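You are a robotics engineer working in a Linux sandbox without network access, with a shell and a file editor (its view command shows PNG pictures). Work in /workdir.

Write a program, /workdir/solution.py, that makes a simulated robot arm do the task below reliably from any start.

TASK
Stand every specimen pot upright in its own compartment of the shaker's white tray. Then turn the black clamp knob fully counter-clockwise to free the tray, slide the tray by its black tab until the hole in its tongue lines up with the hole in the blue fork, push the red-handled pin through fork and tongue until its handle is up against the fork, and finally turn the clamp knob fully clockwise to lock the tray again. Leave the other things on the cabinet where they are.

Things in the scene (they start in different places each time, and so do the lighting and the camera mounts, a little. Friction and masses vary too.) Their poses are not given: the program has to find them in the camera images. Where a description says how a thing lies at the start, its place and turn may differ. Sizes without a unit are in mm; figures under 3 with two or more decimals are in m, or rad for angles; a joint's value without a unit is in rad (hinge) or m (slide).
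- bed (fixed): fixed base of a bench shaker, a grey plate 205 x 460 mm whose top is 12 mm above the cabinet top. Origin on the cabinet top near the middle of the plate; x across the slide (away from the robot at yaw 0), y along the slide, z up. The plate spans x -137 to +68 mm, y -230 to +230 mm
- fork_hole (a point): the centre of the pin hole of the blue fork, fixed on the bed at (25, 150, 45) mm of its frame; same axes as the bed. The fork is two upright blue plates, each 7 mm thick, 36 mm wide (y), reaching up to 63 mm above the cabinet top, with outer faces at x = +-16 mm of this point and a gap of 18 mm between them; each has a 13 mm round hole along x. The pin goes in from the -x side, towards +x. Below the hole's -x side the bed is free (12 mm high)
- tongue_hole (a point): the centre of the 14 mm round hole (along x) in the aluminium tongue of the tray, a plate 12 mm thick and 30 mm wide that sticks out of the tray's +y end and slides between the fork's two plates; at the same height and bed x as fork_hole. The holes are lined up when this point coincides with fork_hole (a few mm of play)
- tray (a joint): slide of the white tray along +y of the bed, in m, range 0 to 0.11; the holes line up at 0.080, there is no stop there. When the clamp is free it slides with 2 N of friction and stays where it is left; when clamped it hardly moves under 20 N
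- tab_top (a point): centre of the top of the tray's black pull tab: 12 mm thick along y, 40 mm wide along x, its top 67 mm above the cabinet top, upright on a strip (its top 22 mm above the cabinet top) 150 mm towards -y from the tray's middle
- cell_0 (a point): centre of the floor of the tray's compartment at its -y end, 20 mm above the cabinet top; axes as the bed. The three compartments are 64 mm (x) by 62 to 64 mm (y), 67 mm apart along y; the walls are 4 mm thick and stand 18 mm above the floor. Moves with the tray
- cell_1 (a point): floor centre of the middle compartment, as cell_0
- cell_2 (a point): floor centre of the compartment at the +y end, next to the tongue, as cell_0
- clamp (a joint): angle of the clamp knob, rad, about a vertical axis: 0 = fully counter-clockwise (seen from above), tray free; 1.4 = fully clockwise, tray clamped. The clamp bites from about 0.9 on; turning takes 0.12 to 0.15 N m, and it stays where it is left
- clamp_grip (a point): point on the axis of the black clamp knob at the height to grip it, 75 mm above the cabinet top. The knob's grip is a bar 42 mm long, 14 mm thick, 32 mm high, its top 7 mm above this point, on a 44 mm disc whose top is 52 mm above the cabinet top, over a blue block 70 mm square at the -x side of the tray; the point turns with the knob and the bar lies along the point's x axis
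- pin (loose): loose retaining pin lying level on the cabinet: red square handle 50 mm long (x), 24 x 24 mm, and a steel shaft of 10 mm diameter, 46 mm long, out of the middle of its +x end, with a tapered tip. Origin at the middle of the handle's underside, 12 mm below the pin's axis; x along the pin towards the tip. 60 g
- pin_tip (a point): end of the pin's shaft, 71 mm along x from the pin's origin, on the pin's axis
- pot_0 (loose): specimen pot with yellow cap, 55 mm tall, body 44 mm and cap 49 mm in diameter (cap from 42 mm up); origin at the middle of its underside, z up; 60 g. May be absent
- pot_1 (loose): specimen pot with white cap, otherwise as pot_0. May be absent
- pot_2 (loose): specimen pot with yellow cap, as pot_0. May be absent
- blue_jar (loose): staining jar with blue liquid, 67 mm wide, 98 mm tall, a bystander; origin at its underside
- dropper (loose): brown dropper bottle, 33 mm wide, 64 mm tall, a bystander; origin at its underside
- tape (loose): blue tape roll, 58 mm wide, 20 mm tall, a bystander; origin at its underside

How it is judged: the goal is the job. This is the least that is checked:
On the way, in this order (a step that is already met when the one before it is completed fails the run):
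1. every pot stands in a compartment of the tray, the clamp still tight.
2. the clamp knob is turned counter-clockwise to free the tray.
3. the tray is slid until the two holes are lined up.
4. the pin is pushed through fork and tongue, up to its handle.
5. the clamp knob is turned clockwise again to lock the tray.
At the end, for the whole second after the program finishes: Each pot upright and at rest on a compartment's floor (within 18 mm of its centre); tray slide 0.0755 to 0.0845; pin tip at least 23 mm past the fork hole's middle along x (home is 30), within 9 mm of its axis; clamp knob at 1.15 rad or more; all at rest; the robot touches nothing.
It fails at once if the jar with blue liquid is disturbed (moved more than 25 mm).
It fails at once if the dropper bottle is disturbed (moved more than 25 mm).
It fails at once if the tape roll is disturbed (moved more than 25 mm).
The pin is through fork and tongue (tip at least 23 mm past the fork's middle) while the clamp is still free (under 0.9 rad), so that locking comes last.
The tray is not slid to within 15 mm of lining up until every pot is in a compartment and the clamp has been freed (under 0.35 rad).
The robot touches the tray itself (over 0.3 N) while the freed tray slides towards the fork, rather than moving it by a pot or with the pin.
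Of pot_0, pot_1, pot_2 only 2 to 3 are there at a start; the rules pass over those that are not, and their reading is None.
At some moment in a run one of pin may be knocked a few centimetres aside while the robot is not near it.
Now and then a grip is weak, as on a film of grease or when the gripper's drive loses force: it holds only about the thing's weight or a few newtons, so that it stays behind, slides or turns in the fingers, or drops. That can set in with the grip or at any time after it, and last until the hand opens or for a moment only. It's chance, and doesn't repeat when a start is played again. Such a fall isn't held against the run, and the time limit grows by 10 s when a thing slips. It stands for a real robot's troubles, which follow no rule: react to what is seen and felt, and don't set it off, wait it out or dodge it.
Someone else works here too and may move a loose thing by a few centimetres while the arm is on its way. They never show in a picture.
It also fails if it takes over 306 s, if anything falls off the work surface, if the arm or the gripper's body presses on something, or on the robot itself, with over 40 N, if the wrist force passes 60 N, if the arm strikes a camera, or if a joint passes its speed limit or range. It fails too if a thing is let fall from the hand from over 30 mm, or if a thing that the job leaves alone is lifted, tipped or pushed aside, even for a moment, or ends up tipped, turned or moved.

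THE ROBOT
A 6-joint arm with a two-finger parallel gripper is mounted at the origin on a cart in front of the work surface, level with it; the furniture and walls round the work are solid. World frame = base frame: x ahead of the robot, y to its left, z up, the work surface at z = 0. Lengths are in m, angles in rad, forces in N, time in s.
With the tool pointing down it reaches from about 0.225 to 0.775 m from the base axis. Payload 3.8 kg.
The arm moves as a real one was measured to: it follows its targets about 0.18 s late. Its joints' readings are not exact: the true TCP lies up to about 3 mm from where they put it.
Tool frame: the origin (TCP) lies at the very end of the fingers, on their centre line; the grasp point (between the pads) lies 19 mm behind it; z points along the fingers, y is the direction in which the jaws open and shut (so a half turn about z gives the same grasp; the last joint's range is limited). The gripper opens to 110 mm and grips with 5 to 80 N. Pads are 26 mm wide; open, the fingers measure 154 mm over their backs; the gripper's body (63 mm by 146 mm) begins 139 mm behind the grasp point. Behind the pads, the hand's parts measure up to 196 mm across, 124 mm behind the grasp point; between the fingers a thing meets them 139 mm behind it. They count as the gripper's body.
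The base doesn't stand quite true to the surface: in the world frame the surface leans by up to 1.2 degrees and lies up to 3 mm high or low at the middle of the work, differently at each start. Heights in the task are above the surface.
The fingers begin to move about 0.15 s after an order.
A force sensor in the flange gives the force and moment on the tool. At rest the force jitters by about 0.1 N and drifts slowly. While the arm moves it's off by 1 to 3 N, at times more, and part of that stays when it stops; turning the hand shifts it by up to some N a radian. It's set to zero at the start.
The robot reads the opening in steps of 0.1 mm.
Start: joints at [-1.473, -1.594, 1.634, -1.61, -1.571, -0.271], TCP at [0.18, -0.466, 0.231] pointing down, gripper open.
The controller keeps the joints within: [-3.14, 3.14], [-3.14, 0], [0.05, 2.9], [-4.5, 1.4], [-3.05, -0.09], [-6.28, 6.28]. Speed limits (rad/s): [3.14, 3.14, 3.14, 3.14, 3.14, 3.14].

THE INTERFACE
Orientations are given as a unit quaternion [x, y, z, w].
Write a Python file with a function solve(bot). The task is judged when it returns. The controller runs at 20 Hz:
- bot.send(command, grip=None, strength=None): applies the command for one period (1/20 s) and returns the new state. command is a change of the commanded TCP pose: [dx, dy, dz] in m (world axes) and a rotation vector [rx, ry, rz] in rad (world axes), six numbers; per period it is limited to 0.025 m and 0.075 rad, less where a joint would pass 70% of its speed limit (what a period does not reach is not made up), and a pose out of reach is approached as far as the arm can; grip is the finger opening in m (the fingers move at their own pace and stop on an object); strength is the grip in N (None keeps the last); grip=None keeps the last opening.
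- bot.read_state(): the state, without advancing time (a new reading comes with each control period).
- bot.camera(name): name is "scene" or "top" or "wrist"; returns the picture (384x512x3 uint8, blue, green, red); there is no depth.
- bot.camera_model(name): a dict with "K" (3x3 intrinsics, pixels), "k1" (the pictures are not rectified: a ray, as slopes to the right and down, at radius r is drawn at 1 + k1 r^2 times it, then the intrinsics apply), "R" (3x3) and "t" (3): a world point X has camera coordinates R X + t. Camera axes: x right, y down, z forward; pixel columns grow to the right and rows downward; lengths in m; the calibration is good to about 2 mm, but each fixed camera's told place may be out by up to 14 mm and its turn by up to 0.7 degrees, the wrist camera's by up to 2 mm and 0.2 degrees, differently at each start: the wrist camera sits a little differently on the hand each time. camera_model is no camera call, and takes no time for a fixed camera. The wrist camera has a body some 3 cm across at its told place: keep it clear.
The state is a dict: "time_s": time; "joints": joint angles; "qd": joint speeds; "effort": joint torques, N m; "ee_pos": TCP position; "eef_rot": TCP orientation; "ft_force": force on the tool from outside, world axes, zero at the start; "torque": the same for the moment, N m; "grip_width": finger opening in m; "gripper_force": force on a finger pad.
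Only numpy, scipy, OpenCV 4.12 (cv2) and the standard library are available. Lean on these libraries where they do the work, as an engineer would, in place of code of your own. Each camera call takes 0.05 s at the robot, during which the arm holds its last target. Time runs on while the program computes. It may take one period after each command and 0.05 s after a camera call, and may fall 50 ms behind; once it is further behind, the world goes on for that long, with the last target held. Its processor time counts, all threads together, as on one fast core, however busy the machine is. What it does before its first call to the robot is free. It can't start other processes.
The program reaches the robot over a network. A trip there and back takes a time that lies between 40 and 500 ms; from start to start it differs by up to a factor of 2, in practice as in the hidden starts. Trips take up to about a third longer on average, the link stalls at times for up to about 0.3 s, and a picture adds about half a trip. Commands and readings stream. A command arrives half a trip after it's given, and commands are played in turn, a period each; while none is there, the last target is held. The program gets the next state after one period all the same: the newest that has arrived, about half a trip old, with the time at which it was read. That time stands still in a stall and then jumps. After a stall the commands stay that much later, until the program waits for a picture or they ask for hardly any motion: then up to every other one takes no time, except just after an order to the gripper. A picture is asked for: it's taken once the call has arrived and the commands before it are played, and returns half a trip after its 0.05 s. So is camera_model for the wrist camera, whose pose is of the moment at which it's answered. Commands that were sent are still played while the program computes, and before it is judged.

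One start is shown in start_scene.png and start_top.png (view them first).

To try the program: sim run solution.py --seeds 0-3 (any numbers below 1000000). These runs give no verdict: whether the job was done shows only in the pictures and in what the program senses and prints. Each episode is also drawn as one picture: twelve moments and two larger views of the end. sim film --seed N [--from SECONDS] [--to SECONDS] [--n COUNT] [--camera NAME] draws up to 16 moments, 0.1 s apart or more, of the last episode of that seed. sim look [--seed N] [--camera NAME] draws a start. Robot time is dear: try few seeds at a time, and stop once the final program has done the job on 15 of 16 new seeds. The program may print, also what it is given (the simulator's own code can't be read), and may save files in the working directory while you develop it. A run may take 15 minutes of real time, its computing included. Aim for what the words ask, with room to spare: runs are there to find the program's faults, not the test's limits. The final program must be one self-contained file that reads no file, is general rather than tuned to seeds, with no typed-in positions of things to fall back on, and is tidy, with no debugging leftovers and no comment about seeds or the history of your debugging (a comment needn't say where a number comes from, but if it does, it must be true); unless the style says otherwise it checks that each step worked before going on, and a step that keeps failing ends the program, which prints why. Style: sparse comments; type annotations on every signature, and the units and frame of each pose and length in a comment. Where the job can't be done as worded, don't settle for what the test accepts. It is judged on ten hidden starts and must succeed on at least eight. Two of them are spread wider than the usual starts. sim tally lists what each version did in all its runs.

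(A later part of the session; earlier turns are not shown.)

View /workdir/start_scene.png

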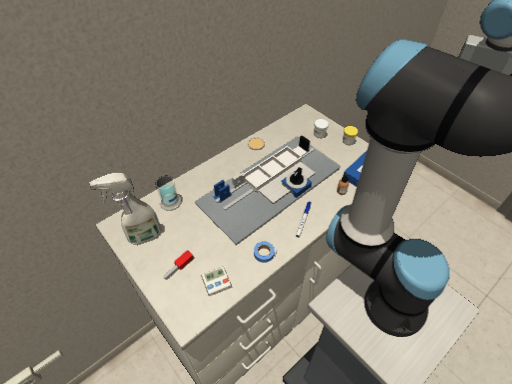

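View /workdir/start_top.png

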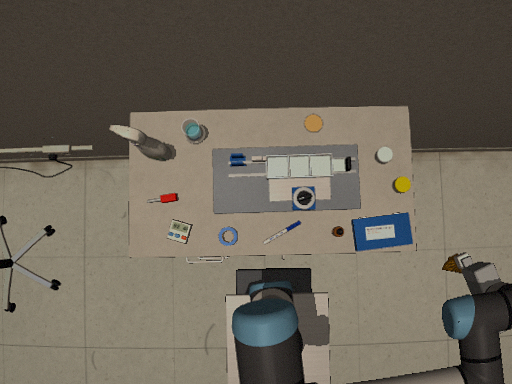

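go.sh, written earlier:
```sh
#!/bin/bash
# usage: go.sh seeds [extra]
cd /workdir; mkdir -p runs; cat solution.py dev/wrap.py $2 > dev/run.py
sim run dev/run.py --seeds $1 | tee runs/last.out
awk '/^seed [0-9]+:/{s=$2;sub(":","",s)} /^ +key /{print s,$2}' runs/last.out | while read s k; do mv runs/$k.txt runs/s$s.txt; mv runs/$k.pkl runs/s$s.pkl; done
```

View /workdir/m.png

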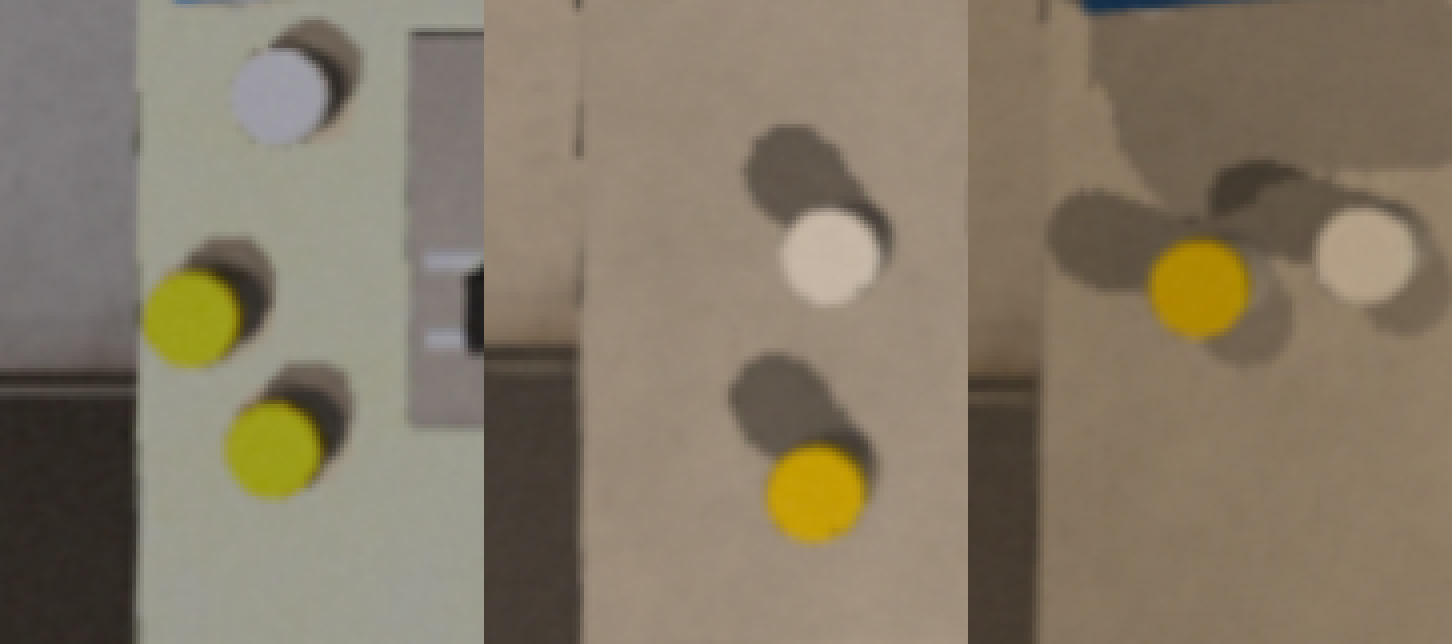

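```bash
cd /workdir; python3 - <<'E'
s=open('solution.py').read()
s=s.replace("    smooth = cv2.GaussianBlur(colours, (0, 0), 1.6 * MM / step)","    hue = colours[..., 1:2] - colours[..., :1]\n    smooth = cv2.GaussianBlur(np.dstack([colours, 2 * hue]), (0, 0), 1.6 * MM / step)")
s=s.replace("(colours[..., 1] - colours[..., 0] > 0.7)","(hue[..., 0] > 0.7)")
open('solution.py','w').write(s)
E
sed -i 's/c\[-1\]>.6/c[-1]>.5/' dev/t1.py;python3 dev/t1.py | grep cand | sort -k2 | head -16
```

```text
   cand 0.51 [0.04  0.394] g-b 0.08 r-g 0.11
   cand 0.52 [0.022 0.354] g-b 0.13 r-g 0.08
   cand 0.56 [0.036 0.342] g-b 0.02 r-g 0.12
   cand 0.60 [-0.034 -0.454] g-b 0.01 r-g 0.00
   cand 0.65 [ 0.064 -0.328] g-b -0.00 r-g 0.03
   cand 0.86 [-0.142 -0.292] g-b -0.03 r-g 0.04
   cand 0.88 [-0.128 -0.26 ] g-b -0.05 r-g 0.01
   cand 0.89 [ 0.042 -0.334] g-b 0.06 r-g -0.00
   cand 0.90 [-0.108 -0.284] g-b -0.00 r-g 0.00
   cand 0.90 [-0.148 -0.34 ] g-b -0.01 r-g 0.00
   cand 0.91 [-0.008 -0.31 ] g-b -0.04 r-g 0.00
   cand 0.91 [-0.012 -0.326] g-b -0.05 r-g 0.00
   cand 0.92 [ 0.044 -0.294] g-b -0.02 r-g 0.00
   cand 0.92 [-0.04  -0.324] g-b -0.03 r-g -0.02
   cand 0.92 [-0.138 -0.364] g-b -0.04 r-g -0.00
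   cand 0.93 [ 0.112 -0.316] g-b -0.00 r-g 0.03
```

```bash
cd /workdir; python3 - <<'E'
s=open('solution.py').read()
s=s.replace("blue = np.nan_to_num(colours[..., 0], nan=np.nanmedian(colours[..., 0]))","level = np.nan_to_num(colours.max(axis=-1), nan=np.nanmedian(colours))")
s=s.replace("cover(blue, radius < 0.022) - cover(blue, radius > 0.028), -0.2, -0.08)","cover(level, radius < 0.022) - cover(level, radius > 0.028), -0.22, -0.08)")
s=s.replace("CABINET, 2 * MM, 0.68)","CABINET, 2 * MM, 0.7)").replace("if not inside(POTS_BOX, pot - (0, self.tray, 0))]","if not (inside(POTS_BOX, pot - (0, self.tray, 0)) or inside(BLOCK, pot))]")
open('solution.py','w').write(s)
E
python3 dev/t1.py | grep cand | sort -k2 | head -6;  dev/go.sh 6; cat runs/s6.txt; python3 dev/show.py 6
```

View /workdir/m.png

```text
   cand 0.51 [0.04  0.394] g-b 0.08 r-g 0.11
   cand 0.52 [0.022 0.354] g-b 0.13 r-g 0.08
   cand 0.56 [0.036 0.342] g-b 0.02 r-g 0.12
   cand 0.86 [-0.142 -0.292] g-b -0.03 r-g 0.04
   cand 0.88 [-0.128 -0.26 ] g-b -0.05 r-g 0.01
   cand 0.89 [ 0.042 -0.334] g-b 0.06 r-g -0.00
seed 6: ran (97.37 s, 2.12 s of it while the program computed)
  peaks (forces smoothed over 0.04 s; joint_speed as a share of its limit): {'wrist_N': 4.28, 'joint_speed': 0.34}; upsets: ['pin knocked at 8.0 s']
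  printed:
    Stopped: no pot could be stood in compartment 0
    key 0.021901
seed 6 drawn, picture: /workdir/pics/film_28_6.png
1 run
   0.0 match_tray -> -0.0200
survey Fit(<[-2.4  2.3  2.3] y-0.7 p1.1> sl -0.4 sup 0.91) mount [ 2.4  1.3 -0.3]
  11.7 find_wall -> 0.7351
  11.7 find_caps -> [[  74. -298.    0.], [  82. -374.    0.], [ -22. -332.    0.]]
  11.7 jaw_yaw -> -1.5708
  14.7 find_caps -> [[  77. -297.    0.]]
  16.0 find_caps -> [[  76.5 -296.1   -1.3]]
  18.2 grasp -> True w=45.7 at <[  76.6 -297.9   26.5] y-90.0 p0.0>
  19.6 pick_pot -> True
  25.2 move -> False w=45.7 at <[ 0.1 50.2 46.9] y-90.0 p-0.0>
  25.6 place_pot -> None
  28.1 find_caps -> [[ 0.  51.2 20. ]]
  28.1 cell_filled -> True
  28.1 find_caps -> [[  80. -374.    0.], [ -22. -332.    0.]]
  28.1 jaw_yaw -> -1.5708
  30.9 find_caps -> [[ -23. -329.    0.]]
  32.3 find_caps -> [[ -24.3 -329.7  -10.9]]
  34.5 grasp -> True w=45.5 at <[ -23.4 -331.8   17.3] y-90.0 p-0.0>
  35.9 pick_pot -> True
  41.0 place_pot -> None
  43.4 find_caps -> [[-4.  -8.8 20. ]]
  43.4 cell_filled -> True
  43.4 find_caps -> [[  80. -374.    0.]]
  43.4 jaw_yaw -> -1.5708
  46.2 find_caps -> [[  84. -371.    0.]]
  47.6 find_caps -> [[  83.8 -370.8   -1.9]]
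  49.7 grasp -> False w=45.1 at <[  83.9 -372.5   26.1] y-90.0 p0.0>
  50.1 pick_pot -> False
  53.5 find_caps -> [[  3.  -76.8  20. ]]
  53.5 cell_filled -> False
  53.5 find_caps -> [[  80. -374.    0.], [ 2. 52.  0.]]
  53.5 jaw_yaw -> -1.5708
  56.0 find_caps -> [[  84. -371.    0.]]
  57.3 find_caps -> [[  83.7 -370.6   -0.8]]
  59.7 grasp -> True w=46.8 at <[  83.8 -372.5   26.2] y-90.0 p0.0>
  61.5 pick_pot -> False
  64.7 find_caps -> [[  3.  -75.8  20. ]]
  64.7 cell_filled -> False
  64.7 find_caps -> [[  78. -374.    0.], [ 2. 52.  0.]]
  64.7 jaw_yaw -> -1.5708
  67.2 find_caps -> [[  81. -372.    0.]]
  68.5 find_caps -> [[  81.  -371.7   -1.5]]
  70.6 grasp -> False w=44.3 at <[  81.1 -373.4   26.2] y-90.0 p0.0>
  71.0 pick_pot -> False
  74.5 find_caps -> [[  3.  -76.8  20. ]]
  74.5 cell_filled -> False
  74.5 find_caps -> [[  78. -374.    0.], [ 2. 52.  0.]]
  74.5 jaw_yaw -> -1.5708
  77.0 find_caps -> [[  81. -372.    0.]]
  78.3 find_caps -> [[  80.9 -371.8   -1.8]]
  80.7 grasp -> True w=46.6 at <[  80.9 -373.5   26. ] y-90.0 p0.0>
  82.5 pick_pot -> False
  85.6 find_caps -> [[  3.  -75.8  20. ]]
  85.6 cell_filled -> False
  85.6 find_caps -> [[  80. -376.    0.], [ 2. 52.  0.]]
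  85.6 jaw_yaw -> -1.5708
  88.1 find_caps -> [[  84. -373.    0.]]
  89.4 find_caps -> [[  83.7 -372.4   -1. ]]
  91.6 grasp -> False w=44.3 at <[  83.6 -374.2   26. ] y-90.0 p-0.0>
  92.0 pick_pot -> False
  95.7 find_caps -> [[  3.  -75.8  20. ]]
  95.7 cell_filled -> False
  95.7 find_caps -> [[  80. -376.    0.], [ 2. 52.  0.]]
```

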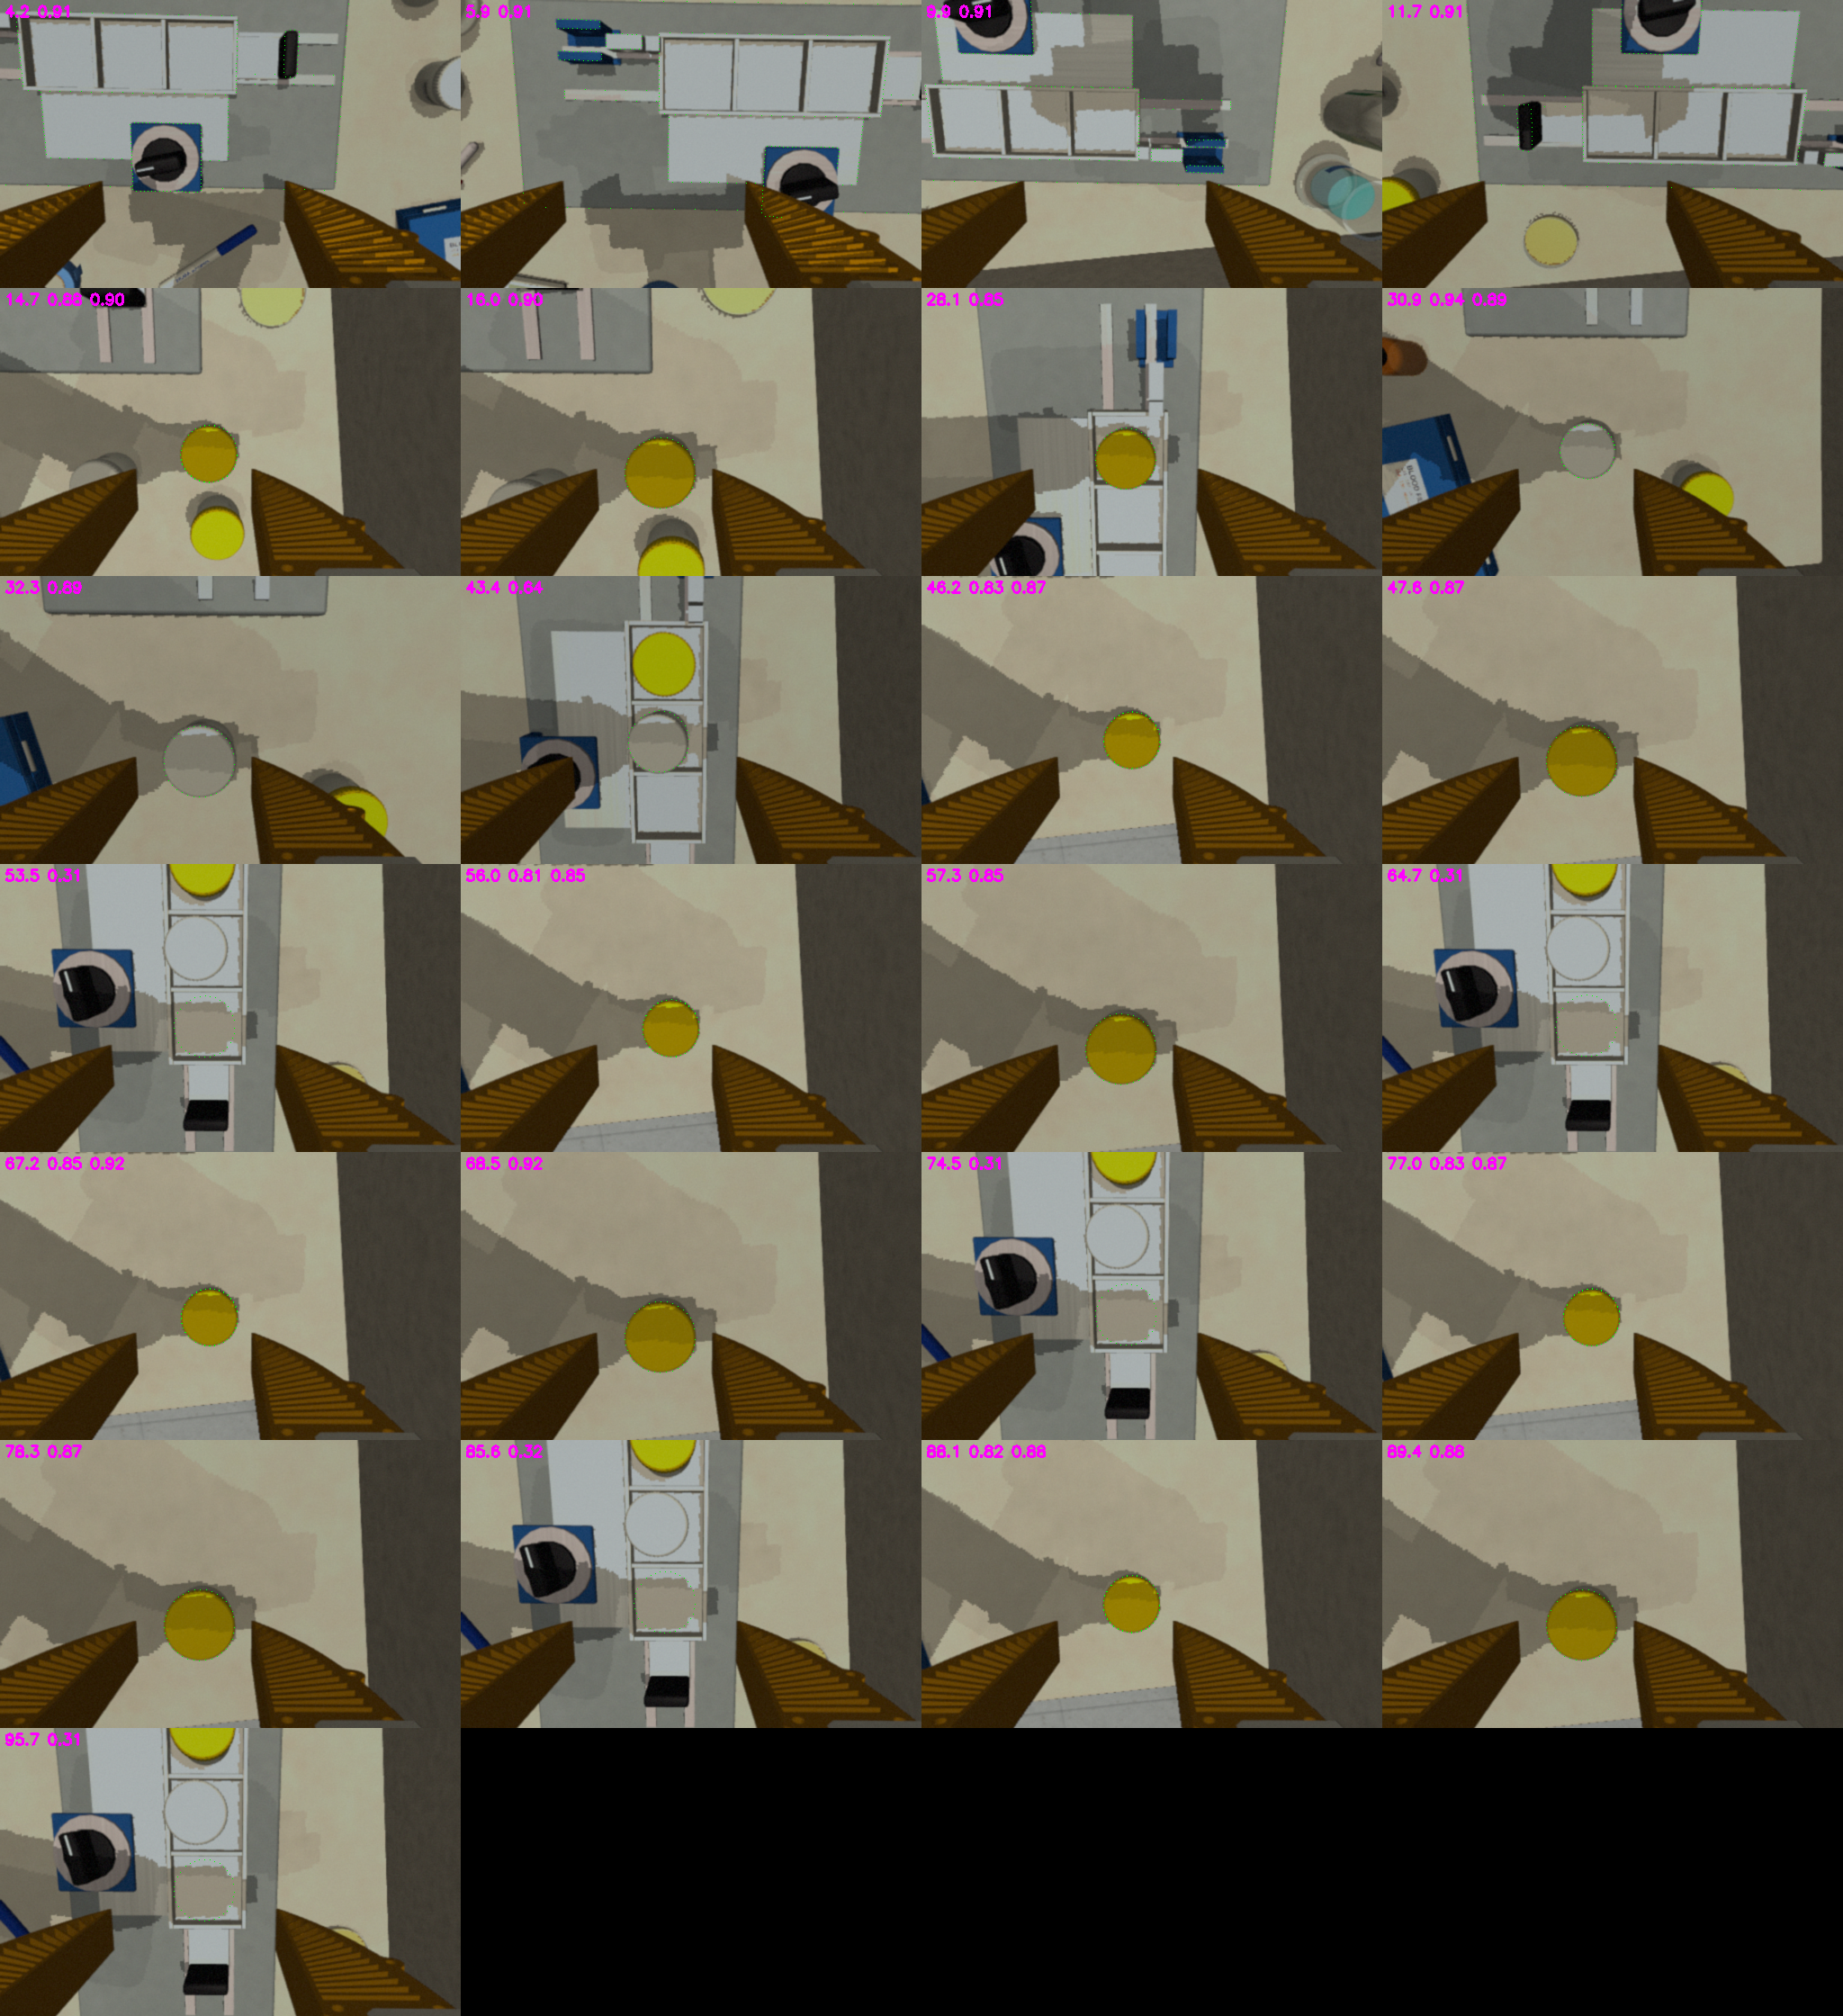

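```bash
cd /workdir; cat > dev/tr.py <<'E'
import sys,pickle,numpy as np
np.set_printoptions(precision=1,suppress=True,linewidth=200,floatmode='fixed')
d=pickle.load(open(f'/workdir/runs/s{sys.argv[1]}.pkl','rb'));t0,t1=map(float,sys.argv[2:4]);k=int(sys.argv[4]) if len(sys.argv)>4 else 2
F=d['views'][-1][3];Fi=np.linalg.inv(F)
from scipy.spatial.transform import Rotation as R
for s in [s for s in d['log'] if t0<=s['time_s']<=t1][::k]:
    M=Fi[:3,:3]@R.from_quat(s['eef_rot']).as_matrix()
    print('%.2f'%s['time_s'],(Fi[:3,:3]@s['ee_pos']+Fi[:3,3])*1e3,'%.1f'%np.degrees(np.arctan2(M[1,0],M[0,0])),'F',Fi[:3,:3]@s['ft_force'],'Tz %.2f'%s['torque'][2],'w %.1f g %.1f'%(s['grip_width']*1e3,s['gripper_force']))
E
python3 dev/tr.py 6 16 26.5 3; python3 dev/tr.py 6 58.8 61.5 2
```

```text
16.04 [  76.5 -298.1   83.7] -90.0 F [-4.0 -6.8  0.4] Tz 0.29 w 70.0 g 0.0
16.19 [  76.6 -298.2   83.5] -90.0 F [-4.1 -7.2  0.6] Tz 0.30 w 70.0 g 0.0
16.34 [  76.6 -298.2   79.8] -90.0 F [-4.4 -7.5  0.4] Tz 0.31 w 70.0 g 0.0
16.49 [  76.6 -298.1   72.4] -90.0 F [-3.9 -6.7  0.4] Tz 0.30 w 70.0 g 0.0
16.64 [  76.6 -298.1   64.1] -90.0 F [-3.5 -7.9  0.5] Tz 0.29 w 70.0 g 0.0
16.79 [  76.6 -298.0   55.6] -90.0 F [-4.0 -7.1  0.3] Tz 0.30 w 70.0 g 0.0
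16.94 [  76.6 -298.0   47.0] -90.0 F [-4.2 -7.1  1.0] Tz 0.30 w 70.0 g 0.0
17.05 [  76.6 -298.0   40.8] -90.0 F [-4.4 -7.6  0.4] Tz 0.28 w 70.0 g 0.0
17.24 [  76.5 -297.9   31.2] -90.0 F [-4.5 -6.8  0.1] Tz 0.28 w 70.0 g 0.0
17.39 [  76.6 -297.9   28.4] -90.0 F [-4.3 -6.4  0.1] Tz 0.26 w 70.0 g 0.0
17.54 [  76.5 -297.9   26.9] -90.0 F [-4.2 -7.1  0.2] Tz 0.28 w 70.0 g 0.0
17.69 [  76.6 -297.9   26.6] -90.0 F [-4.7 -6.9  0.2] Tz 0.29 w 70.0 g 0.0
17.84 [  76.6 -297.9   26.6] -90.0 F [-4.5 -7.0  0.2] Tz 0.30 w 70.0 g 0.0
17.99 [  76.6 -297.9   26.5] -90.0 F [-4.5 -6.9 -0.1] Tz 0.29 w 45.7 g 14.9
18.14 [  76.6 -297.9   26.5] -90.0 F [-4.3 -6.9  0.3] Tz 0.29 w 45.7 g 14.9
18.29 [  76.6 -297.9   26.5] -90.0 F [-4.0 -7.0 -0.1] Tz 0.28 w 45.7 g 14.9
18.44 [  76.6 -297.9   26.6] -90.0 F [-4.2 -7.2 -0.2] Tz 0.30 w 45.7 g 14.9
18.59 [  76.4 -297.8   28.2] -90.0 F [-3.9 -6.9 -1.0] Tz 0.30 w 45.7 g 14.9
18.74 [  76.4 -297.8   38.1] -90.0 F [-3.8 -7.5 -1.4] Tz 0.29 w 45.7 g 14.9
18.89 [  76.6 -297.9   56.2] -90.0 F [-4.6 -7.2 -1.3] Tz 0.30 w 45.7 g 14.9
19.04 [  76.7 -297.9   77.1] -90.0 F [-4.6 -5.8 -0.6] Tz 0.29 w 45.7 g 14.9
19.19 [  76.8 -298.0   96.8] -90.0 F [-5.1 -7.1  0.2] Tz 0.30 w 45.7 g 14.9
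19.34 [  76.8 -298.0  108.6] -90.0 F [-4.1 -7.1 -0.4] Tz 0.30 w 45.7 g 14.9
19.49 [  76.6 -297.9  112.1] -90.0 F [-4.2 -7.3 -0.5] Tz 0.29 w 45.7 g 14.9
19.64 [  76.6 -297.9  112.8] -90.0 F [-4.2 -7.1 -0.8] Tz 0.29 w 45.7 g 14.9
19.79 [  76.5 -297.8  112.9] -90.0 F [-4.0 -7.3 -0.8] Tz 0.31 w 45.7 g 14.9
19.94 [  76.4 -297.4  112.9] -90.0 F [-4.3 -7.5 -0.9] Tz 0.29 w 45.7 g 14.9
20.09 [  75.2 -292.2  112.8] -90.0 F [-4.0 -8.3 -0.5] Tz 0.31 w 45.7 g 14.9
20.24 [  71.7 -275.6  112.9] -90.0 F [-3.8 -8.1 -0.0] Tz 0.31 w 45.7 g 14.9
20.39 [  66.0 -248.8  112.9] -90.0 F [-5.1 -7.0 -0.5] Tz 0.30 w 45.7 g 14.9
20.54 [  59.4 -218.2  113.0] -90.0 F [-4.2 -7.9  0.6] Tz 0.31 w 45.7 g 14.9
20.69 [  52.5 -186.7  113.0] -90.0 F [-4.8 -7.5 -0.5] Tz 0.30 w 45.7 g 14.9
20.84 [  45.6 -155.1  113.0] -90.0 F [-4.8 -8.4  0.3] Tz 0.32 w 45.7 g 14.9
20.99 [  38.6 -123.5  113.0] -90.0 F [-5.1 -7.2 -0.4] Tz 0.32 w 45.7 g 14.9
21.14 [ 31.7 -91.8 113.0] -90.0 F [-5.1 -7.5 -0.8] Tz 0.30 w 45.7 g 14.9
21.29 [ 24.7 -60.2 113.0] -90.0 F [-4.1 -6.5 -1.9] Tz 0.30 w 45.7 g 14.9
21.44 [ 17.8 -28.6 113.0] -90.0 F [-3.2 -6.8  0.1] Tz 0.31 w 45.7 g 14.9
21.59 [ 10.9   2.6 113.0] -90.0 F [-4.1 -7.8 -0.2] Tz 0.30 w 45.7 g 14.9
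21.74 [  5.0  28.9 113.0] -90.0 F [-5.1 -6.7  0.3] Tz 0.32 w 45.7 g 14.9
21.89 [  1.4  44.0 113.0] -90.0 F [-4.5 -6.7 -0.1] Tz 0.31 w 45.7 g 14.9
22.04 [  0.3  48.9 112.9] -90.0 F [-4.3 -7.1 -0.8] Tz 0.29 w 45.7 g 14.9
22.19 [  0.0  50.0 112.9] -90.0 F [-4.5 -7.0 -0.1] Tz 0.29 w 45.7 g 14.9
22.34 [ -0.0  50.2 112.9] -90.0 F [-4.4 -6.9 -0.4] Tz 0.31 w 45.7 g 14.9
22.49 [  0.0  50.2 112.0] -90.0 F [-4.5 -7.0 -0.2] Tz 0.30 w 45.7 g 14.9
22.64 [  0.1  50.2 105.8] -90.0 F [-4.4 -6.4 -0.7] Tz 0.29 w 45.7 g 14.9
22.79 [ 0.0 50.2 95.7] -90.0 F [-4.3 -6.8  0.2] Tz 0.30 w 45.7 g 14.9
22.94 [ 0.0 50.2 84.7] -90.0 F [-4.9 -6.9 -0.6] Tz 0.30 w 45.7 g 14.9
23.09 [-0.1 50.2 74.4] -90.0 F [-4.3 -7.5 -1.0] Tz 0.29 w 45.7 g 14.9
23.24 [-0.1 50.2 69.4] -90.0 F [-4.1 -7.6 -0.3] Tz 0.31 w 45.7 g 14.9
23.39 [-0.1 50.2 68.2] -90.0 F [-4.6 -7.4  0.1] Tz 0.31 w 45.7 g 14.9
23.54 [-0.1 50.2 68.0] -90.0 F [-4.2 -7.6 -0.1] Tz 0.31 w 45.7 g 14.9
23.69 [ 0.0 50.2 67.0] -90.0 F [-4.6 -7.7  0.1] Tz 0.31 w 45.7 g 14.9
23.84 [-0.0 50.2 64.2] -90.0 F [-4.6 -6.3 -0.4] Tz 0.29 w 45.7 g 14.9
23.99 [-0.0 50.2 60.7] -90.0 F [-4.3 -7.0 -0.5] Tz 0.29 w 45.7 g 14.9
24.14 [-0.0 50.2 57.2] -90.0 F [-4.0 -7.4 -0.1] Tz 0.29 w 45.7 g 14.9
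24.29 [-0.0 50.2 53.6] -90.0 F [-3.8 -7.2 -0.3] Tz 0.31 w 45.7 g 14.9
24.44 [-0.0 50.2 50.0] -90.0 F [-4.5 -7.4 -0.6] Tz 0.30 w 45.7 g 14.9
24.59 [-0.1 50.2 47.3] -90.0 F [-3.9 -7.3 -0.6] Tz 0.31 w 45.7 g 14.9
24.74 [ 0.1 50.2 46.8] -90.0 F [-5.4 -7.4  3.7] Tz 0.32 w 45.7 g 15.0
24.89 [ 0.1 50.2 46.8] -90.0 F [-5.3 -7.4  4.4] Tz 0.30 w 45.7 g 15.0
25.04 [ 0.1 50.2 46.8] -90.0 F [-5.5 -7.4  4.4] Tz 0.31 w 45.7 g 15.0
25.19 [ 0.1 50.2 46.9] -90.0 F [-4.8 -7.4  3.0] Tz 0.30 w 45.7 g 15.0
25.34 [ 0.1 50.2 46.9] -90.0 F [-4.8 -7.4  2.1] Tz 0.30 w 45.7 g 14.9
25.48 [ 0.1 50.2 46.9] -90.0 F [-4.2 -7.1  0.6] Tz 0.30 w 52.4 g 0.0
25.64 [ 0.1 50.2 46.8] -90.0 F [-4.2 -6.9  0.3] Tz 0.29 w 61.7 g 0.0
25.79 [ 0.1 50.2 46.8] -90.0 F [-4.1 -7.0  0.7] Tz 0.29 w 62.0 g 0.0
25.94 [-0.0 50.2 48.3] -90.0 F [-4.3 -7.2 -0.3] Tz 0.32 w 62.0 g 0.0
26.09 [-0.1 50.2 58.0] -90.0 F [-4.4 -7.9 -1.4] Tz 0.32 w 62.0 g 0.0
26.24 [ 0.3 50.2 80.3] -90.0 F [-3.4 -7.7 -0.3] Tz 0.29 w 62.0 g 0.0
26.39 [  0.6  50.3 103.7] -90.0 F [-4.9 -6.9 -0.8] Tz 0.31 w 62.0 g 0.0
58.84 [  83.7 -372.5   26.5] -90.0 F [-4.9 -7.1  0.2] Tz 0.31 w 70.0 g 0.0
58.94 [  83.7 -372.5   26.3] -90.0 F [-4.8 -6.9  0.1] Tz 0.30 w 70.0 g 0.0
59.04 [  83.7 -372.5   26.2] -90.0 F [-4.5 -7.0 -0.2] Tz 0.31 w 70.0 g 0.0
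59.14 [  83.7 -372.5   26.2] -90.0 F [-4.5 -7.0 -0.0] Tz 0.30 w 47.1 g 0.7
59.24 [  83.7 -372.5   26.2] -90.0 F [-4.5 -7.2  0.2] Tz 0.30 w 45.1 g 15.0
59.34 [  83.7 -372.5   26.2] -90.0 F [-4.7 -7.1  0.0] Tz 0.31 w 45.8 g 4.4
59.44 [  83.8 -372.5   26.2] -90.0 F [-4.2 -7.2  0.2] Tz 0.30 w 46.8 g 1.6
59.54 [  83.8 -372.5   26.2] -90.0 F [-4.5 -6.8 -0.2] Tz 0.28 w 46.8 g 1.5
59.64 [  83.8 -372.5   26.2] -90.0 F [-4.5 -7.1  0.2] Tz 0.29 w 46.8 g 1.5
59.74 [  83.8 -372.5   26.2] -90.0 F [-4.6 -7.1  0.0] Tz 0.29 w 46.8 g 1.5
59.84 [  83.7 -372.5   26.2] -90.0 F [-4.4 -7.0 -0.1] Tz 0.29 w 46.8 g 1.5
59.94 [  83.7 -372.5   26.7] -90.0 F [-4.1 -7.2 -0.2] Tz 0.29 w 46.8 g 1.5
60.04 [  83.6 -372.4   29.6] -90.0 F [-4.7 -6.9 -0.9] Tz 0.31 w 46.8 g 1.5
60.14 [  83.6 -372.4   37.0] -90.0 F [-4.2 -5.9 -1.2] Tz 0.28 w 46.8 g 1.5
60.24 [  83.7 -372.5   48.4] -90.0 F [-3.7 -6.9 -0.7] Tz 0.28 w 46.4 g 1.5
60.34 [  83.8 -372.6   61.7] -90.0 F [-3.1 -7.0 -0.1] Tz 0.28 w 13.0 g 0.0
60.44 [  83.9 -372.7   75.9] -90.0 F [-5.2 -6.7 -0.6] Tz 0.30 w 1.5 g 0.0
60.54 [  84.0 -372.7   89.7] -90.0 F [-3.8 -7.7  0.0] Tz 0.28 w 0.4 g 0.0
60.64 [  84.0 -372.7  101.2] -90.0 F [-4.0 -6.4  0.7] Tz 0.29 w 0.4 g 0.0
60.74 [  84.0 -372.7  108.3] -90.0 F [-4.2 -7.5 -0.3] Tz 0.29 w 0.4 g 0.0
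60.84 [  83.9 -372.6  111.4] -90.0 F [-4.0 -7.1  0.4] Tz 0.28 w 0.4 g 0.0
60.94 [  83.8 -372.6  112.5] -90.0 F [-3.8 -6.7 -0.3] Tz 0.28 w 0.4 g 0.0
61.04 [  83.8 -372.6  112.8] -90.0 F [-3.7 -6.6 -0.5] Tz 0.28 w 0.4 g 0.0
61.14 [  83.8 -372.6  112.9] -90.0 F [-3.8 -6.9 -0.6] Tz 0.29 w 0.4 g 0.0
61.24 [  83.7 -372.5  113.0] -90.0 F [-4.1 -6.8 -0.4] Tz 0.30 w 0.4 g 0.0
61.34 [  83.7 -372.5  113.0] -90.0 F [-3.9 -6.9 -0.5] Tz 0.30 w 23.3 g 0.0
61.43 [  83.7 -372.5  113.0] -90.0 F [-4.2 -6.9 -0.6] Tz 0.28 w 57.8 g 0.0
```

```bash
cd /workdir; cat > dev/gr.py <<'E'
import sys,pickle,numpy as np
for n in sys.argv[1:]:
    d=pickle.load(open(f'/workdir/runs/s{n}.pkl','rb'));last=(-9,-9);out=[]
    for s in d['log']:
        c=(s['grip_width']*1e3,s['gripper_force'])
        if (c[1]>0.3 or last[1]>0.3) and (abs(c[1]-last[1])>2.5 or abs(c[0]-last[0])>.7): out.append('%.2f:%.1f/%.1f'%(s['time_s'],*c)+('\n' if c[1]<=.3 else ''));last=c
    print(n,' '.join(out))
E
python3 dev/gr.py 6
```

```text
6 17.94:45.7/17.6 17.99:45.7/14.9 25.48:52.4/0.0
 34.10:50.1/0.4 34.16:45.5/15.0 40.85:50.4/0.0
 49.33:47.1/0.7 49.38:45.1/15.0 49.93:52.0/0.0
 59.14:47.1/0.7 59.19:45.1/15.0 59.34:45.8/4.4 59.38:46.6/1.9 60.29:36.7/0.3 60.34:13.0/0.0
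 70.29:47.1/1.0 70.34:44.3/15.0 70.88:49.1/0.0
 80.10:47.1/1.0 80.15:44.3/15.0 80.30:45.1/8.0 80.35:46.5/2.4 81.25:37.3/0.0
 91.21:47.1/0.8 91.26:44.3/15.0 91.81:51.2/0.0
```

```bash
cd /workdir; python3 - <<'E'
s=open('solution.py').read()
s=s.replace('''        return abs(self.width - width) < 3.5 * MM
''','''        """Whether the pads, which give by a few mm, press firmly on a thing of this width."""
        return -7 * MM < self.width - width < 3 * MM and self.state["gripper_force"] > 8
''')
a=s.index("def pot_outline");b=s.index("def find_caps")
s=s[:a]+'''def cap_outline(eye: Array) -> Array:
    rim = circle(CAP_RADIUS, 72)
    return np.c_[rim + (0, 0, POT_HEIGHT), np.cross((0, 0, 1), rim) / CAP_RADIUS, np.zeros(len(rim))]


'''+s[b:]
s=s.replace("pot_outline","cap_outline").replace("(0.004, 0.004, 0.004), (5, 3, 2)","(0.004, 0.004), (4, 2)")
open('solution.py','w').write(s)
E
dev/go.sh 6; cat runs/s6.txt | tail -n +22; python3 dev/gr.py 6; python3 dev/show.py 6 55
```

View /workdir/m.png

```text
seed 6: stopped at 167.97 s: the program stopped with an error, or used up its computing time (167.97 s, 5.38 s of it while the program computed)
  peaks (forces smoothed over 0.04 s; joint_speed as a share of its limit): {'wrist_N': 29.98, 'joint_speed': 0.34}; upsets: ['pin knocked at 8.0 s']
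  printed:
    Traceback (most recent call last):
      File "/workdir/dev/run.py", line 962, in solve
        _pk.dump(dict(log=b.log,pics=b.pics,fits=_fits,views=[(t,i,dict(v.__dict__,image=np.clip(v.image,0,255).astype(np.float16)),f,p) for t,i,v,f,p in _views],top=bot.camera_model('top')),open(f'/workdir/runs/{key}.pkl','wb'))
        ~~~~~~~~^^^^^^^^^^^^^^^^^^^^^^^^^^^^^^^^^^^^^^^^^^^^^^^^^^^^^^^^^^^^^^^^^^^^^^^^^^^^^^^^^^^^^^^^^^^^^^^^^^^^^^^^^^^^^^^^^^^^^^^^^^^^^^^^^^^^^^^^^^^^^^^^^^^^^^^^^^^^^^^^^^^^^^^^^^^^^^^^^^^^^^^^^^^^^^^^^^^^^^^^^^^^^^^^^^^^^
    OSError: [Errno 27] File too large
    Stopped: the pin does not go through fork and tongue
    key 0.021901
seed 6 drawn, picture: /workdir/pics/film_29_6.png
1 run
  43.2 find_caps -> [[  2.  -12.8  20. ]]
  43.2 cell_filled -> True
  43.2 find_caps -> [[  80. -374.    0.]]
  43.2 jaw_yaw -> -1.5708
  46.1 find_caps -> [[  84. -371.    0.]]
  47.4 find_caps -> [[  84.  -371.1    0. ]]
  49.5 grasp -> True w=45.1 at <[  84.1 -371.7   28. ] y-90.0 p-0.0>
  50.9 pick_pot -> True
  55.9 move -> False w=45.1 at <[  0.3 -83.9  47.7] y-90.0 p-0.0>
  56.2 place_pot -> None
  58.6 find_caps -> [[  0.  -82.8  20. ]]
  58.6 cell_filled -> True
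  58.6 find_caps -> [[ 2. 50.  0.]]
  63.1 sight -> [[-100.   -50.6    0. ], -0.0162]
  63.1 knob_angle -> 1.3614
  65.9 grasp -> True w=12.4 at <[-100.   -50.6   58. ] y102.0 p0.0>
  72.6 sight -> [[-99.9 -50.1   0. ], -0.0166]
  72.6 knob_angle -> 0.0004
  72.6 turn_knob -> None
  74.3 match_tray -> -0.0150
  74.3 sight -> [[  -0.  -164.9   44. ], -0.0168]
  77.1 grasp -> True w=10.3 at <[  -0.  -166.7   44. ] y-180.0 p0.0>
  82.9 sight -> [[ 24.9 150.2  45. ], 0.0190]
  82.9 tray_shortfall -> 0.0010
  86.7 search_pin -> <[-126.  366.    0.] y150.0 p-0.0>
  90.5 find_pin -> Fit(<[-122.3  362.3   -3.7] y-30.9 p-2.6> sl 0.0 sup 0.88)
  93.5 find_pin -> Fit(<[-122.3  362.3   -4.2] y-30.7 p-2.8> sl 0.0 sup 0.86)
  93.5 approach_pin -> <[-122.   361.8   -7.7] y-31.1 p-0.1>
  95.6 move -> False w=40.0 at <[-123.5  363.1   -0.3] y-31.0 p-0.0>
  98.0 find_pin -> Fit(<[-122.2  362.1   -3.7] y-31.0 p-2.8> sl 0.0 sup 0.86)
 101.2 find_pin -> Fit(<[-122.3  362.4   -3.9] y-30.7 p-3.2> sl 0.0 sup 0.84)
 101.2 approach_pin -> <[-121.9  361.6   -8.3] y-31.2 p0.2>
 104.7 move -> False w=40.0 at <[-123.5  362.8    0.1] y-31.1 p-0.0>
 107.2 find_pin -> Fit(<[-122.3  362.3   -3.6] y-30.9 p-2.5> sl 0.0 sup 0.83)
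 110.2 find_pin -> Fit(<[-122.3  362.3   -4.1] y-30.7 p-3.1> sl 0.0 sup 0.87)
 110.2 approach_pin -> <[-122.   361.8   -7.9] y-31.1 p0.3>
 112.3 move -> False w=40.0 at <[-123.6  363.     0. ] y-31.1 p-0.0>
 114.8 find_pin -> Fit(<[-122.2  362.1   -3.5] y-30.9 p-3.0> sl 0.0 sup 0.83)
 117.7 find_pin -> Fit(<[-122.4  362.4   -4.1] y-30.7 p-2.6> sl 0.0 sup 0.85)
 117.7 approach_pin -> <[-122.   361.7   -8.2] y-31.1 p0.3>
 119.8 move -> False w=40.0 at <[-123.5  362.9   -0.1] y-31.1 p-0.0>
 122.2 find_pin -> Fit(<[-122.3  362.2   -3.6] y-30.9 p-2.7> sl 0.0 sup 0.85)
 125.2 find_pin -> Fit(<[-122.3  362.3   -4. ] y-30.6 p-3.1> sl 0.0 sup 0.83)
 125.2 approach_pin -> <[-122.   361.8   -8. ] y-31.1 p0.2>
 127.3 move -> False w=40.0 at <[-123.6  362.9   -0. ] y-31.1 p-0.0>
 129.8 find_pin -> Fit(<[-122.2  362.2   -3.7] y-30.9 p-3.0> sl 0.0 sup 0.85)
 132.8 find_pin -> Fit(<[-122.3  362.4   -4. ] y-30.6 p-3.3> sl 0.0 sup 0.87)
 132.8 approach_pin -> <[-121.9  361.7   -8.3] y-31.1 p-0.0>
 134.9 move -> False w=40.0 at <[-123.5  362.9   -0.2] y-31.1 p-0.0>
 137.5 find_pin -> Fit(<[-122.3  362.2   -3.6] y-30.9 p-2.7> sl 0.0 sup 0.86)
 140.4 find_pin -> Fit(<[-122.3  362.4   -4.1] y-30.7 p-2.8> sl 0.0 sup 0.85)
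 140.4 approach_pin -> <[-122.1  361.8   -7.9] y-31.1 p0.3>
 142.5 move -> False w=40.0 at <[-123.7  362.9    0.1] y-31.1 p-0.0>
 145.0 find_pin -> Fit(<[-122.2  362.1   -3.7] y-30.9 p-3.0> sl 0.0 sup 0.83)
 148.0 find_pin -> Fit(<[-122.4  362.4   -3.9] y-30.7 p-2.9> sl 0.0 sup 0.84)
 148.0 approach_pin -> <[-121.9  361.7   -8.4] y-31.2 p0.3>
 151.4 move -> False w=40.0 at <[-123.5  362.9    0.1] y-31.2 p-0.0>
 153.9 find_pin -> Fit(<[-122.3  362.2   -3.6] y-30.9 p-2.5> sl 0.0 sup 0.83)
 156.9 find_pin -> Fit(<[-122.2  362.3   -4. ] y-30.7 p-3.4> sl 0.0 sup 0.87)
 156.9 approach_pin -> <[-122.   361.7   -8.1] y-31.2 p0.1>
 158.9 move -> False w=40.0 at <[-123.6  362.9   -0.1] y-31.1 p-0.0>
 161.4 find_pin -> Fit(<[-122.3  362.2   -3.6] y-30.9 p-2.8> sl 0.0 sup 0.85)
 164.4 find_pin -> Fit(<[-122.2  362.3   -4. ] y-30.6 p-3.5> sl 0.0 sup 0.85)
 164.4 approach_pin -> <[-121.9  361.7   -8.2] y-31.1 p-0.1>
 167.8 move -> False w=40.0 at <[-123.6  362.9    0.1] y-31.1 p-0.0>
Traceback (most recent call last):
  File "/workdir/dev/gr.py", line 3, in <module>
    d=pickle.load(open(f'/workdir/runs/s{n}.pkl','rb'));last=(-9,-9);out=[]
_pickle.UnpicklingError: pickle data was truncated
Traceback (most recent call last):
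  File "/workdir/dev/show.py", line 2, in <module>
    d=pickle.load(open(f'/workdir/runs/s{sys.argv[1]}.pkl','rb'));t0=float(sys.argv[2]) if len(sys.argv)>2 else 0;t1=float(sys.argv[3]) if len(sys.argv)>3 else 999
_pickle.UnpicklingError: pickle data was truncated
```

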